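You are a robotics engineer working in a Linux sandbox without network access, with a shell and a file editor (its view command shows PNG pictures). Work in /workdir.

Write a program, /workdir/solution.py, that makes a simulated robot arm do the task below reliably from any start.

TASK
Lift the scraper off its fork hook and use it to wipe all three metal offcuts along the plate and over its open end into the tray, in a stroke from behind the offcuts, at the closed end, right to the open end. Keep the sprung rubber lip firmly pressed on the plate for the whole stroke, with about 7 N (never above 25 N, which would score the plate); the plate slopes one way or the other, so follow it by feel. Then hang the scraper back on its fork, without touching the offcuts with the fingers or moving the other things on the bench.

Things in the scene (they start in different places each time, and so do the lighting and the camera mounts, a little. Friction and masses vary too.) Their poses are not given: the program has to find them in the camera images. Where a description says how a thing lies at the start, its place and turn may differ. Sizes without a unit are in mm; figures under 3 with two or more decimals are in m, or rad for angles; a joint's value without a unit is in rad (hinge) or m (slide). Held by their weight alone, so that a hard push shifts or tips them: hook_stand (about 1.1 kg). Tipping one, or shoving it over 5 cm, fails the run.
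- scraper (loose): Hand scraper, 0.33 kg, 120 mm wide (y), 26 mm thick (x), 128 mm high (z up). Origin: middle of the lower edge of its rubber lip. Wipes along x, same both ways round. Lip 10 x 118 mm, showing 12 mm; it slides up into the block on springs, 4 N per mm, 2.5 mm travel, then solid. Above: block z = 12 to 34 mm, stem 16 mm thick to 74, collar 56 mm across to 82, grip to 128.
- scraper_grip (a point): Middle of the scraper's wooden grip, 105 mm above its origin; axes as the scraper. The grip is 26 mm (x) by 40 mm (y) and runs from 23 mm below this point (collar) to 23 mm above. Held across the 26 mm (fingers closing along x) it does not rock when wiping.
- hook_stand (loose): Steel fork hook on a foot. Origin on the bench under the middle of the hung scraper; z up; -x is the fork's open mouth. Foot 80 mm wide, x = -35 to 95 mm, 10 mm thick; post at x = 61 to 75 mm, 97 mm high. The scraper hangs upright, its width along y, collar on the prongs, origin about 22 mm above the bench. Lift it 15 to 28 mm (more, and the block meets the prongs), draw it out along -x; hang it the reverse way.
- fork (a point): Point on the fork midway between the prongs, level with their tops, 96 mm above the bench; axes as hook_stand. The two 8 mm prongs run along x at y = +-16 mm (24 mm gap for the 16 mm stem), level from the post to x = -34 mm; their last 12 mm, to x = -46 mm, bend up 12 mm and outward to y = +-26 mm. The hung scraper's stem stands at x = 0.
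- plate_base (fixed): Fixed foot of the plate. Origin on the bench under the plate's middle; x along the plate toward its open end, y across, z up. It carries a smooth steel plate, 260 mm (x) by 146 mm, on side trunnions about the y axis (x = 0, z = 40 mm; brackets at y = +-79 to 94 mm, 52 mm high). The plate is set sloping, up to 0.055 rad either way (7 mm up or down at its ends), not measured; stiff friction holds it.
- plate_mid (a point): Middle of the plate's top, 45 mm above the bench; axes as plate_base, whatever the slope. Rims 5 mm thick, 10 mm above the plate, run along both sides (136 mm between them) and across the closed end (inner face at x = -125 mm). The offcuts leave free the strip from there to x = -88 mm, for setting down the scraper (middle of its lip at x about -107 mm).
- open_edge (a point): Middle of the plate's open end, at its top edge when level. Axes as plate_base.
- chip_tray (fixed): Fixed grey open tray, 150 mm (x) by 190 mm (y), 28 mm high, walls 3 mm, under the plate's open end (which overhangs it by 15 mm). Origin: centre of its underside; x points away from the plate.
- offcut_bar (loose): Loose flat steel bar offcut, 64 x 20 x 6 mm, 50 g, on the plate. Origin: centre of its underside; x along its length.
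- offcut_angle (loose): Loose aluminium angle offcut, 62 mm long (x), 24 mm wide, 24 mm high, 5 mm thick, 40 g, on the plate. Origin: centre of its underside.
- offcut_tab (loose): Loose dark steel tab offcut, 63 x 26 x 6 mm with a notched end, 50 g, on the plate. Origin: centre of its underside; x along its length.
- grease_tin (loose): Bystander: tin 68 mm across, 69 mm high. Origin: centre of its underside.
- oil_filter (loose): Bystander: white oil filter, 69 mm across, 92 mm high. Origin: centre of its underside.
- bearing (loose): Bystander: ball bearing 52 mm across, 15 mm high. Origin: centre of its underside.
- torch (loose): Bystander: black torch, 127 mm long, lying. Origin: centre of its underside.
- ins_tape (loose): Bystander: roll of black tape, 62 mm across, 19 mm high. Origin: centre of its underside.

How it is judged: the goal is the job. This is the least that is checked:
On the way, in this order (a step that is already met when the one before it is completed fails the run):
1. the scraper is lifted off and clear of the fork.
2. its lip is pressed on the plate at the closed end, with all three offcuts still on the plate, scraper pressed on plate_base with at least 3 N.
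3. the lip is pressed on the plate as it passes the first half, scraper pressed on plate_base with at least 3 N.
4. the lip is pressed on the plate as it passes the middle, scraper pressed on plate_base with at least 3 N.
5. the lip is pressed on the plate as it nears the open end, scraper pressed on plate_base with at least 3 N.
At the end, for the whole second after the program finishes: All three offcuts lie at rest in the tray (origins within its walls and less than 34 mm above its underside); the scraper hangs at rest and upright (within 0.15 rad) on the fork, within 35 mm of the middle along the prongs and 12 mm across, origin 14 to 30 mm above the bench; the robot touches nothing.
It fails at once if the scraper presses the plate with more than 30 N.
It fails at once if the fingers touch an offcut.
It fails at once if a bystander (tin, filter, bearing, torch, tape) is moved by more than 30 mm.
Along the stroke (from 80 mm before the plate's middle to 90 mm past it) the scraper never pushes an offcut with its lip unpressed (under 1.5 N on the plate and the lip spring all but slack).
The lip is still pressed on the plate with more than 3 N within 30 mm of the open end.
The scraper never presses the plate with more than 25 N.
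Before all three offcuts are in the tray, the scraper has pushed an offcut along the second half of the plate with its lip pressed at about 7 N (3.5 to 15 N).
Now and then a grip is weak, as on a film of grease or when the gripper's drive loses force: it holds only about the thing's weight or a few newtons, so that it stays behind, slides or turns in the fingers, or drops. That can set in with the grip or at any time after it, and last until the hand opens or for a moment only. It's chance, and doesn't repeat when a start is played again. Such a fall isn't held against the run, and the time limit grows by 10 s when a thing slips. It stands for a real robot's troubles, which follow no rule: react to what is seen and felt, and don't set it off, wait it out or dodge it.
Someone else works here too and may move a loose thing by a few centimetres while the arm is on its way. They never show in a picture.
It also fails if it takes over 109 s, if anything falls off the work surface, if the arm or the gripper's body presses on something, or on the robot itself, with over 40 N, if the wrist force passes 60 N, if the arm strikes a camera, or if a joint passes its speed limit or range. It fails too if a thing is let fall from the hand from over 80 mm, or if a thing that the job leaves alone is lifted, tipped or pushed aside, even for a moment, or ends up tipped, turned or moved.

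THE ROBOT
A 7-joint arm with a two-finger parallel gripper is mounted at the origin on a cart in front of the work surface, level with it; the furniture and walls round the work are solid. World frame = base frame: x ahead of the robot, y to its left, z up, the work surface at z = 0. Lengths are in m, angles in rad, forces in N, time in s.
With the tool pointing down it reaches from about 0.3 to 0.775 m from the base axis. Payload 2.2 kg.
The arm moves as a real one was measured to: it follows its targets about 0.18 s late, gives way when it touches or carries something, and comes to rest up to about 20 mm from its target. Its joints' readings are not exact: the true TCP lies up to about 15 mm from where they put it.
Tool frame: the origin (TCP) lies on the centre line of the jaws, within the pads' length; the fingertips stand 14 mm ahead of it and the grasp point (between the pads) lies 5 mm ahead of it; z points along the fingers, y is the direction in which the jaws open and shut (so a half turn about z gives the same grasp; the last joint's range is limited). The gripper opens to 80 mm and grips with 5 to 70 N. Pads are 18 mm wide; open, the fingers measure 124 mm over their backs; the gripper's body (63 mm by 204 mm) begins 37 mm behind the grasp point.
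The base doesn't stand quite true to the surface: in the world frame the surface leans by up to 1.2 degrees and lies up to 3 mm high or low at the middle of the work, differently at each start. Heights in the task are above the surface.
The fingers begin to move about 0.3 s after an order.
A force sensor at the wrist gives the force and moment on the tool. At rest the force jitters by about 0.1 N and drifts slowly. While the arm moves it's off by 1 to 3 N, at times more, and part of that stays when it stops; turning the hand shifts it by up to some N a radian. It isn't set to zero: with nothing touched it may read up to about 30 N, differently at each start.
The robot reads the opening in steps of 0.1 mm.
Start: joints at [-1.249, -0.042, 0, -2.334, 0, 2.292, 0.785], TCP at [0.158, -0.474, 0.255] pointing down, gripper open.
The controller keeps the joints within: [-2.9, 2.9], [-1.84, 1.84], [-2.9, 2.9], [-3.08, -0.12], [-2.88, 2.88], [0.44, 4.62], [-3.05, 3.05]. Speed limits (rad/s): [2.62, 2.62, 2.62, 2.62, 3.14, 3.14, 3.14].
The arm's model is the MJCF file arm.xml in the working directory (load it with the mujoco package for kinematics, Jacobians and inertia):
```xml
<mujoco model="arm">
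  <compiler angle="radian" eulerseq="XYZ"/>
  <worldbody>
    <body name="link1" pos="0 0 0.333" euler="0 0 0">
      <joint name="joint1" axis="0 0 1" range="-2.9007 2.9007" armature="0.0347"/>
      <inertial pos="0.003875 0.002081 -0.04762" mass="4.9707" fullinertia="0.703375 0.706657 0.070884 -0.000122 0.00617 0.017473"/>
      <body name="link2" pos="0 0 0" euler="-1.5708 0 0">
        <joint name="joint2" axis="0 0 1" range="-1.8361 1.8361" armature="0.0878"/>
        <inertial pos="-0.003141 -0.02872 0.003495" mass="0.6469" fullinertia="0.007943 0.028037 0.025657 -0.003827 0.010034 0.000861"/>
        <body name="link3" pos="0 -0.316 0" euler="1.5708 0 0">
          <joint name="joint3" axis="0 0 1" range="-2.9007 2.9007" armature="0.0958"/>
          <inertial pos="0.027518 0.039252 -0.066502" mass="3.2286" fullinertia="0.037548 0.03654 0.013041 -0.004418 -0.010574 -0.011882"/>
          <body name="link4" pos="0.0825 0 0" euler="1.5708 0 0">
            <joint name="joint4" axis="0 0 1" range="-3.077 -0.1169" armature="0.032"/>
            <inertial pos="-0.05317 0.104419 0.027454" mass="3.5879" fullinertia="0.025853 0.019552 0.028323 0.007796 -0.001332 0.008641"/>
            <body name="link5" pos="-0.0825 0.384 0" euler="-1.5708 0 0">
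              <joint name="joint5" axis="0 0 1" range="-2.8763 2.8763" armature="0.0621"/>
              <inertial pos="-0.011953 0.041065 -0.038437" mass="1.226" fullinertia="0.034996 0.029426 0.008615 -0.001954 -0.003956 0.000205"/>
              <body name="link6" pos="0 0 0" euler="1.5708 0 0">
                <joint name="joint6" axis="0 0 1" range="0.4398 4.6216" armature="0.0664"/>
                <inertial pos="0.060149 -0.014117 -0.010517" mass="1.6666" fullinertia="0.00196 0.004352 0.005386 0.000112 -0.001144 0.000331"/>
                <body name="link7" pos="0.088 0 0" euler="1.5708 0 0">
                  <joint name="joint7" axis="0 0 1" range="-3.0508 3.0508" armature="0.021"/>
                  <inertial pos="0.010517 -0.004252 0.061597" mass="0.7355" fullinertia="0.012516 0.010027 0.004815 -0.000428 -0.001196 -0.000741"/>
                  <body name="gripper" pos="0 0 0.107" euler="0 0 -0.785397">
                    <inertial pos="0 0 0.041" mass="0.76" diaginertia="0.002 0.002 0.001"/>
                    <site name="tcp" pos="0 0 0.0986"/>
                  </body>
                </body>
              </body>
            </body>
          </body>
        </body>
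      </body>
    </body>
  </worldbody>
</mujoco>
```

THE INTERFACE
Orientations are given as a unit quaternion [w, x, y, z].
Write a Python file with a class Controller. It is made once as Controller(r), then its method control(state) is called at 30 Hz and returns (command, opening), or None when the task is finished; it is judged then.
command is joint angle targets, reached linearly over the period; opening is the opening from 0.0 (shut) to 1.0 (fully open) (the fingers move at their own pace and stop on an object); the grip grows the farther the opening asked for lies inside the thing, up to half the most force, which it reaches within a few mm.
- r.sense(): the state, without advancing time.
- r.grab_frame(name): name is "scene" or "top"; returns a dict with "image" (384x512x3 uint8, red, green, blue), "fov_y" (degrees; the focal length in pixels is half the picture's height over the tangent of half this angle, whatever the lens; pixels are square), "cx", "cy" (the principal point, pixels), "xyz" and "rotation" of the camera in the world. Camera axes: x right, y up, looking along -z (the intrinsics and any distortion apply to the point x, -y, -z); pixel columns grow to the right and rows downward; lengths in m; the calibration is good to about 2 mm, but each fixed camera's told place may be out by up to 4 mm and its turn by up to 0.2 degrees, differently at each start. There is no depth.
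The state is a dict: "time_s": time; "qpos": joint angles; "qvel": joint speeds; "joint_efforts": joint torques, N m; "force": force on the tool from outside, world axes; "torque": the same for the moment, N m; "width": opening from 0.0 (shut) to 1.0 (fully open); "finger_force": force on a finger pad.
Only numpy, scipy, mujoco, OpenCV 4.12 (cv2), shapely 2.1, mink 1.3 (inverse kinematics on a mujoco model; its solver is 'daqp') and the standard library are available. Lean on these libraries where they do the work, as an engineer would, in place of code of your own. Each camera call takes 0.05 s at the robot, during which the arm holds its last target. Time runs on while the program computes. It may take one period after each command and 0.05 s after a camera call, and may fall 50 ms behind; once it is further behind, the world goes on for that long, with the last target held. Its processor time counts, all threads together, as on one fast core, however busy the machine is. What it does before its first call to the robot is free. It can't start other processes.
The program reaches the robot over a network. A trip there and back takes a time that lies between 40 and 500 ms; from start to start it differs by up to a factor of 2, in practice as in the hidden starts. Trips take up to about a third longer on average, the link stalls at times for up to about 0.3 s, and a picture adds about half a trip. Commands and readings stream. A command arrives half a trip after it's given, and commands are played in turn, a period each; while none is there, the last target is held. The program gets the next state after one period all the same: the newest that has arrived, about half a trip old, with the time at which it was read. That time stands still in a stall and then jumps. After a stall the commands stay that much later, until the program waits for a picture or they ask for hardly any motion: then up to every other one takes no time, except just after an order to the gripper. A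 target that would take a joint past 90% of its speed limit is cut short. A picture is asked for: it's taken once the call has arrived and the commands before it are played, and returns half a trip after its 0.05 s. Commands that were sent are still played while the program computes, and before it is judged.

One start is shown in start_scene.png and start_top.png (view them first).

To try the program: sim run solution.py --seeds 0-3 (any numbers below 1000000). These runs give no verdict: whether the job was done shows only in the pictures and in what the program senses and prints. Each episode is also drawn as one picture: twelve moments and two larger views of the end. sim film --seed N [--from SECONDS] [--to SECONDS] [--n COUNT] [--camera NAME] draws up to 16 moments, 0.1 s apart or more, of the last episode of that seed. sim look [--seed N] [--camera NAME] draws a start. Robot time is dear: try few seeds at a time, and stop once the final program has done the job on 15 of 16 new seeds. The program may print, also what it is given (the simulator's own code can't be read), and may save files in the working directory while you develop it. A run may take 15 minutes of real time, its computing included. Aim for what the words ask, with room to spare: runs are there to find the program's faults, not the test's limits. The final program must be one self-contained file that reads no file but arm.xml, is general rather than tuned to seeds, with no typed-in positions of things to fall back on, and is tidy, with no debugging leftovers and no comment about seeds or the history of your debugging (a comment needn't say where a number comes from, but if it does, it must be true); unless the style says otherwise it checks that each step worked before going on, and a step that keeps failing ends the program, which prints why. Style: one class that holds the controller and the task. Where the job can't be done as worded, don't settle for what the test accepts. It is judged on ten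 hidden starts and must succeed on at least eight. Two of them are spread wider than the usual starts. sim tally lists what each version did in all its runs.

View /workdir/start_scene.png

View /workdir/start_top.png

```bash
cd /workdir; ls -la; sim --help; sim run --help; sim look --help; sim film --help; nproc; python -V; python -c "import matplotlib; print(matplotlib.__version__)"; pip list 2>/dev/null
```

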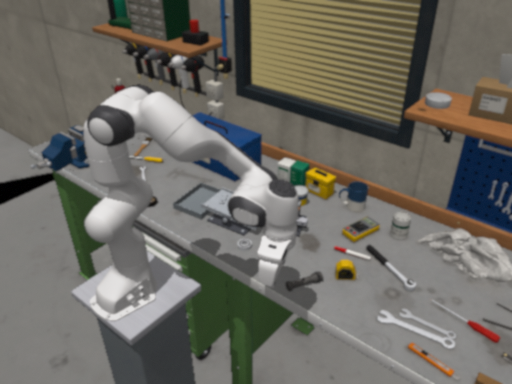

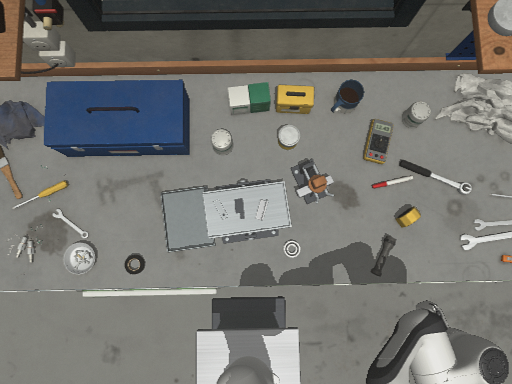

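```text
total 536
drwxr-xr-x  3 agent agent   4096 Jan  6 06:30 .
drwxr-xr-x 23 root  root    4096 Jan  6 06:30 ..
-rw-r--r--  1 agent agent   2541 Jan  1  1970 arm.xml
drwxr-xr-x  2 agent agent   4096 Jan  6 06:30 pics
-rw-r--r--  1 agent agent 254360 Jan  1  1970 start_scene.png
-rw-r--r--  1 agent agent 272029 Jan  1  1970 start_top.png
usage: sim [-h] {run,look,film,tally} ...

positional arguments:
  {run,look,film,tally}

options:
  -h, --help            show this help message and exit
usage: sim run [-h] [--seeds SEEDS] [--film] program

positional arguments:
  program

options:
  -h, --help     show this help message and exit
  --seeds SEEDS
  --film
usage: sim look [-h] [--seed SEED] [--camera CAMERA]

options:
  -h, --help       show this help message and exit
  --seed SEED
  --camera CAMERA
usage: sim film [-h] [--seed SEED] [--from START] [--to STOP] [--n N]
                [--camera CAMERA]

options:
  -h, --help       show this help message and exit
  --seed SEED
  --from START
  --to STOP
  --n N
  --camera CAMERA
4
Python 3.13.15
Traceback (most recent call last):
  File "<string>", line 1, in <module>
    import matplotlib; print(matplotlib.__version__)
    ^^^^^^^^^^^^^^^^^
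ModuleNotFoundError: No module named 'matplotlib'
```

```bash
cd /workdir; for s in 0 1 2 3; do sim look --seed $s --camera top; done; sim look --seed 0; ls -la pics; sim tally; python -c "
import cv2
for n in ['top','scene']:
    im=cv2.imread(f'start_{n}.png');print(im.shape)
im=cv2.imread('start_top.png');cv2.imwrite('/tmp/a.png',cv2.resize(im[110:290,140:380],None,fx=5,fy=5,interpolation=cv2.INTER_CUBIC))"
```

View /tmp/a.png

```text
picture: /workdir/pics/look_1.png
picture: /workdir/pics/look_2.png
picture: /workdir/pics/look_3.png
picture: /workdir/pics/look_4.png
picture: /workdir/pics/look_5.png
total 1348
drwxr-xr-x 2 agent agent   4096 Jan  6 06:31 .
drwxr-xr-x 3 agent agent   4096 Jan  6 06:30 ..
-rw-r--r-- 1 agent agent 275979 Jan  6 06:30 look_1.png
-rw-r--r-- 1 agent agent 278874 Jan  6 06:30 look_2.png
-rw-r--r-- 1 agent agent 282720 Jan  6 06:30 look_3.png
-rw-r--r-- 1 agent agent 276201 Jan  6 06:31 look_4.png
-rw-r--r-- 1 agent agent 242371 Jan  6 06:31 look_5.png
no runs yet
(384, 512, 3)
(384, 512, 3)
```

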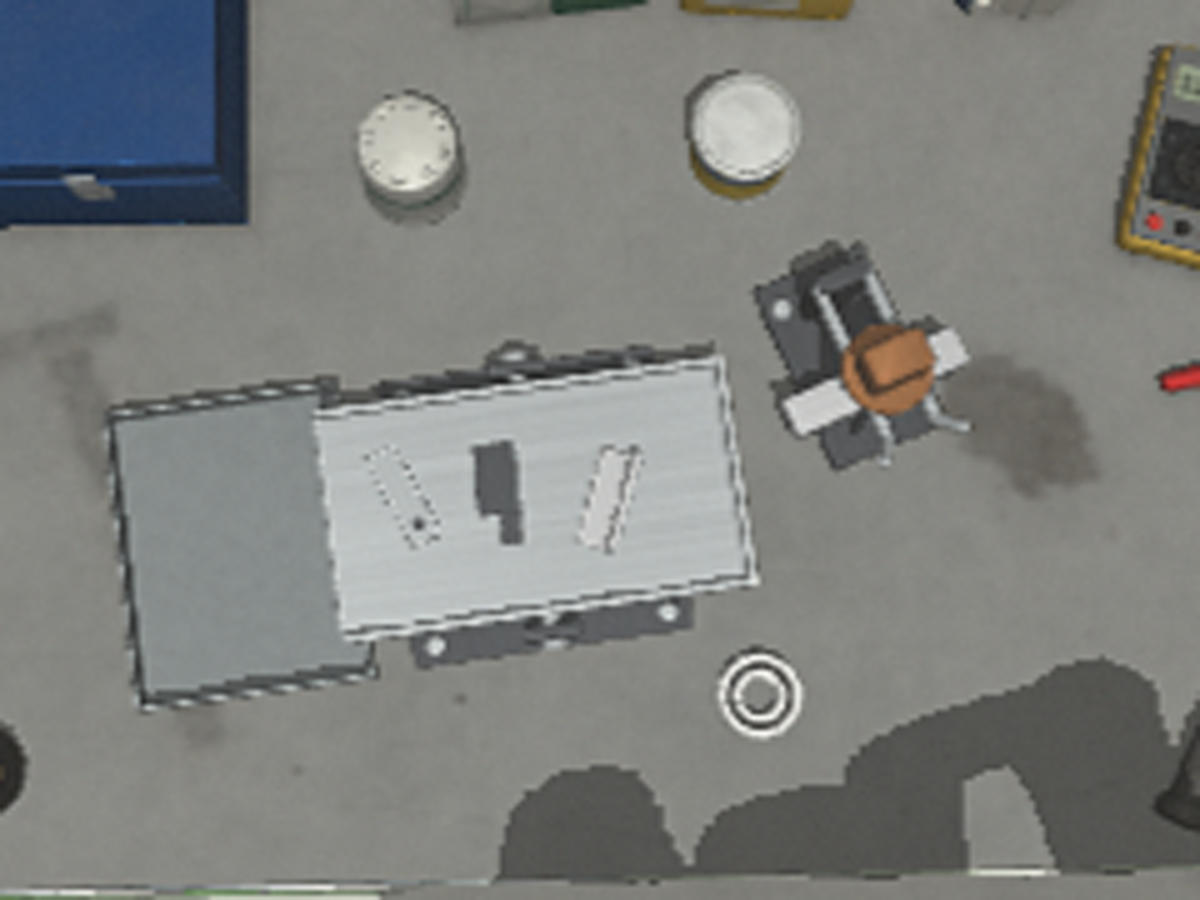

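```bash
cd /workdir; for s in 4 5 6 7 8 9 10 11; do sim look --seed $s --camera top; done >/dev/null; python -c "
import cv2,numpy as np
ims=[cv2.resize(cv2.imread(f'pics/look_{i}.png')[90:310,120:400],None,fx=2,fy=2,interpolation=cv2.INTER_CUBIC) for i in [1,2,3,4,6,7,8,9,10,11,12,13]]
cv2.imwrite('/tmp/a.png',np.vstack([np.hstack(ims[i:i+3]) for i in range(0,12,3)]))"
mkdir -p dev; cat > dev/probe.py <<'E'
import numpy as np, pickle, time
class Controller:
    def __init__(s,r):
        s.r=r; s.n=0
        st=r.sense(); print(st); s.q=np.array(st['qpos'])
        out={}
        for n in ['top','scene','top']:
            f=r.grab_frame(n); print(n,{k:v for k,v in f.items() if k!='image'}, r.sense()['time_s'])
            out[n]=f
        pickle.dump(out,open(f'/workdir/dev/probe_{int(time.time()*1000)}.pkl','wb'))
        print([a for a in dir(r) if not a.startswith('_')])
    def control(s,st):
        s.n+=1
        if s.n<12: print(st['time_s'],np.round(st['force'],2))
        if s.n>12: return None
        return s.q,1.0
E
sim run dev/probe.py --seeds 0-1; ls dev pics
```

View /tmp/a.png

```text
seed 0: ran (2.7 s)
  peaks (forces smoothed over 0.04 s; joint_speed as a share of its limit): {'wrist_N': 0.13, 'joint_speed': 0.01}
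  printed:
    {'time_s': 0.0, 'qpos': array([-1.24910872e+00, -4.18572134e-02,  1.16932017e-04, -2.33770141e+00,
           -1.82698214e-07,  2.29249800e+00,  7.85416788e-01]), 'qvel': array([-8.99547660e-04, -7.34202329e-04, -7.57889450e-04, -5.24821861e-04,
            4.52944028e-04,  1.34649994e-03, -6.53406672e-05]), 'joint_efforts': array([ -0.11131698, -26.86326568,  -0.11904825,  21.27759633,
             0.46971974,   2.40596857,   0.03472111]), 'force': array([  3.1380762 ,   6.07487835, -10.17819554]), 'torque': array([ 0.18851137, -0.00769132,  0.05231466]), 'finger_force': 0.0, 'width': 0.9994285714285713}
    top {'fov_y': 47.529034926793656, 'cx': 253.23608862737981, 'cy': 188.58590790617941, 'xyz': array([ 0.4098862 , -0.0039901 ,  1.40657573]), 'rotation': array([ 0.70695165,  0.04746259, -0.04095325, -0.70447817])} 0.225
    scene {'fov_y': 44.04815071164593, 'cx': 250.27295012535862, 'cy': 189.5546034644127, 'xyz': array([-0.62094574, -1.08517254,  1.13301333]), 'rotation': array([ 0.79659071,  0.4393305 , -0.1833279 , -0.37258937])} 0.525
    top {'fov_y': 47.529034926793656, 'cx': 253.23608862737981, 'cy': 188.58590790617941, 'xyz': array([ 0.4098862 , -0.0039901 ,  1.40657573]), 'rotation': array([ 0.70695165,  0.04746259, -0.04095325, -0.70447817])} 0.8083
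    ['PlanningError', 'grab_frame', 'sense']
    0.8083 [  3.22   5.92 -10.13]
    0.8583 [  3.11   5.84 -10.09]
    0.8833 [  3.08   6.1  -10.17]
    0.925 [  3.13   6.14 -10.28]
    0.9417 [  3.01   5.75 -10.14]
    0.9917 [  3.17   6.08 -10.16]
    1.0083 [  3.2    6.07 -10.35]
    1.05 [  3.02   5.89 -10.28]
    1.0833 [  3.16   6.03 -10.02]
    1.1167 [  2.93   6.3  -10.12]
    1.1417 [  3.22   6.26 -10.16]
seed 1: ran (2.56 s)
  peaks (forces smoothed over 0.04 s; joint_speed as a share of its limit): {'wrist_N': 0.13, 'joint_speed': 0.01}
  printed:
    {'time_s': 0.0, 'qpos': array([-1.24909832e+00, -4.18450752e-02,  1.02049064e-04, -2.33770990e+00,
            3.07990179e-06,  2.29252604e+00,  7.85395582e-01]), 'qvel': array([-6.93701398e-04,  9.62911798e-05,  9.06047142e-04,  1.05824545e-03,
            3.01290318e-04,  9.97136523e-04,  6.06168140e-04]), 'joint_efforts': array([  0.41889206, -26.98082852,   0.43063333,  21.23580531,
             0.48255938,   2.40253719,   0.03427351]), 'force': array([ 0.9166668 , -5.76034683, -2.62374863]), 'torque': array([ 0.01302087, -0.00808177,  0.01183165]), 'finger_force': 0.0, 'width': 0.9994285714285713}
    top {'fov_y': 47.529034926793656, 'cx': 253.23608862737981, 'cy': 188.58590790617941, 'xyz': array([0.43486623, 0.00175695, 1.40303205]), 'rotation': array([-0.69977709, -0.02682845,  0.03267193,  0.71310925])} 0.1833
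    scene {'fov_y': 44.04815071164593, 'cx': 250.27295012535862, 'cy': 189.5546034644127, 'xyz': array([-0.5868758 , -1.05343002,  1.16668423]), 'rotation': array([ 0.80446305,  0.42983493, -0.18669545, -0.36500131])} 0.45
    top {'fov_y': 47.529034926793656, 'cx': 253.23608862737981, 'cy': 188.58590790617941, 'xyz': array([0.43486623, 0.00175695, 1.40303205]), 'rotation': array([-0.69977709, -0.02682845,  0.03267193,  0.71310925])} 0.7083
    ['PlanningError', 'grab_frame', 'sense']
    0.7083 [ 0.93 -5.78 -2.82]
    0.7333 [ 0.9  -5.7  -2.61]
    0.7667 [ 1.06 -5.68 -2.56]
    0.8083 [ 0.98 -5.77 -2.53]
    0.8417 [ 1.09 -5.77 -2.46]
    0.8583 [ 0.83 -5.77 -2.66]
    0.8917 [ 1.06 -5.9  -2.89]
    0.9417 [ 0.97 -5.63 -2.56]
    0.975 [ 1.11 -5.97 -2.7 ]
    1.0083 [ 0.79 -5.96 -2.36]
    1.0417 [ 0.73 -6.05 -2.25]
seed 0 drawn, picture: /workdir/pics/film_2_0.png
seed 1 drawn, picture: /workdir/pics/film_2_1.png
2 run
dev:
probe.py
probe_1799217126516.pkl
probe_1799217126653.pkl

pics:
film_2_0.png
film_2_1.png
look_1.png
look_10.png
look_11.png
look_12.png
look_13.png
look_2.png
look_3.png
look_4.png
look_5.png
look_6.png
look_7.png
look_8.png
look_9.png
```

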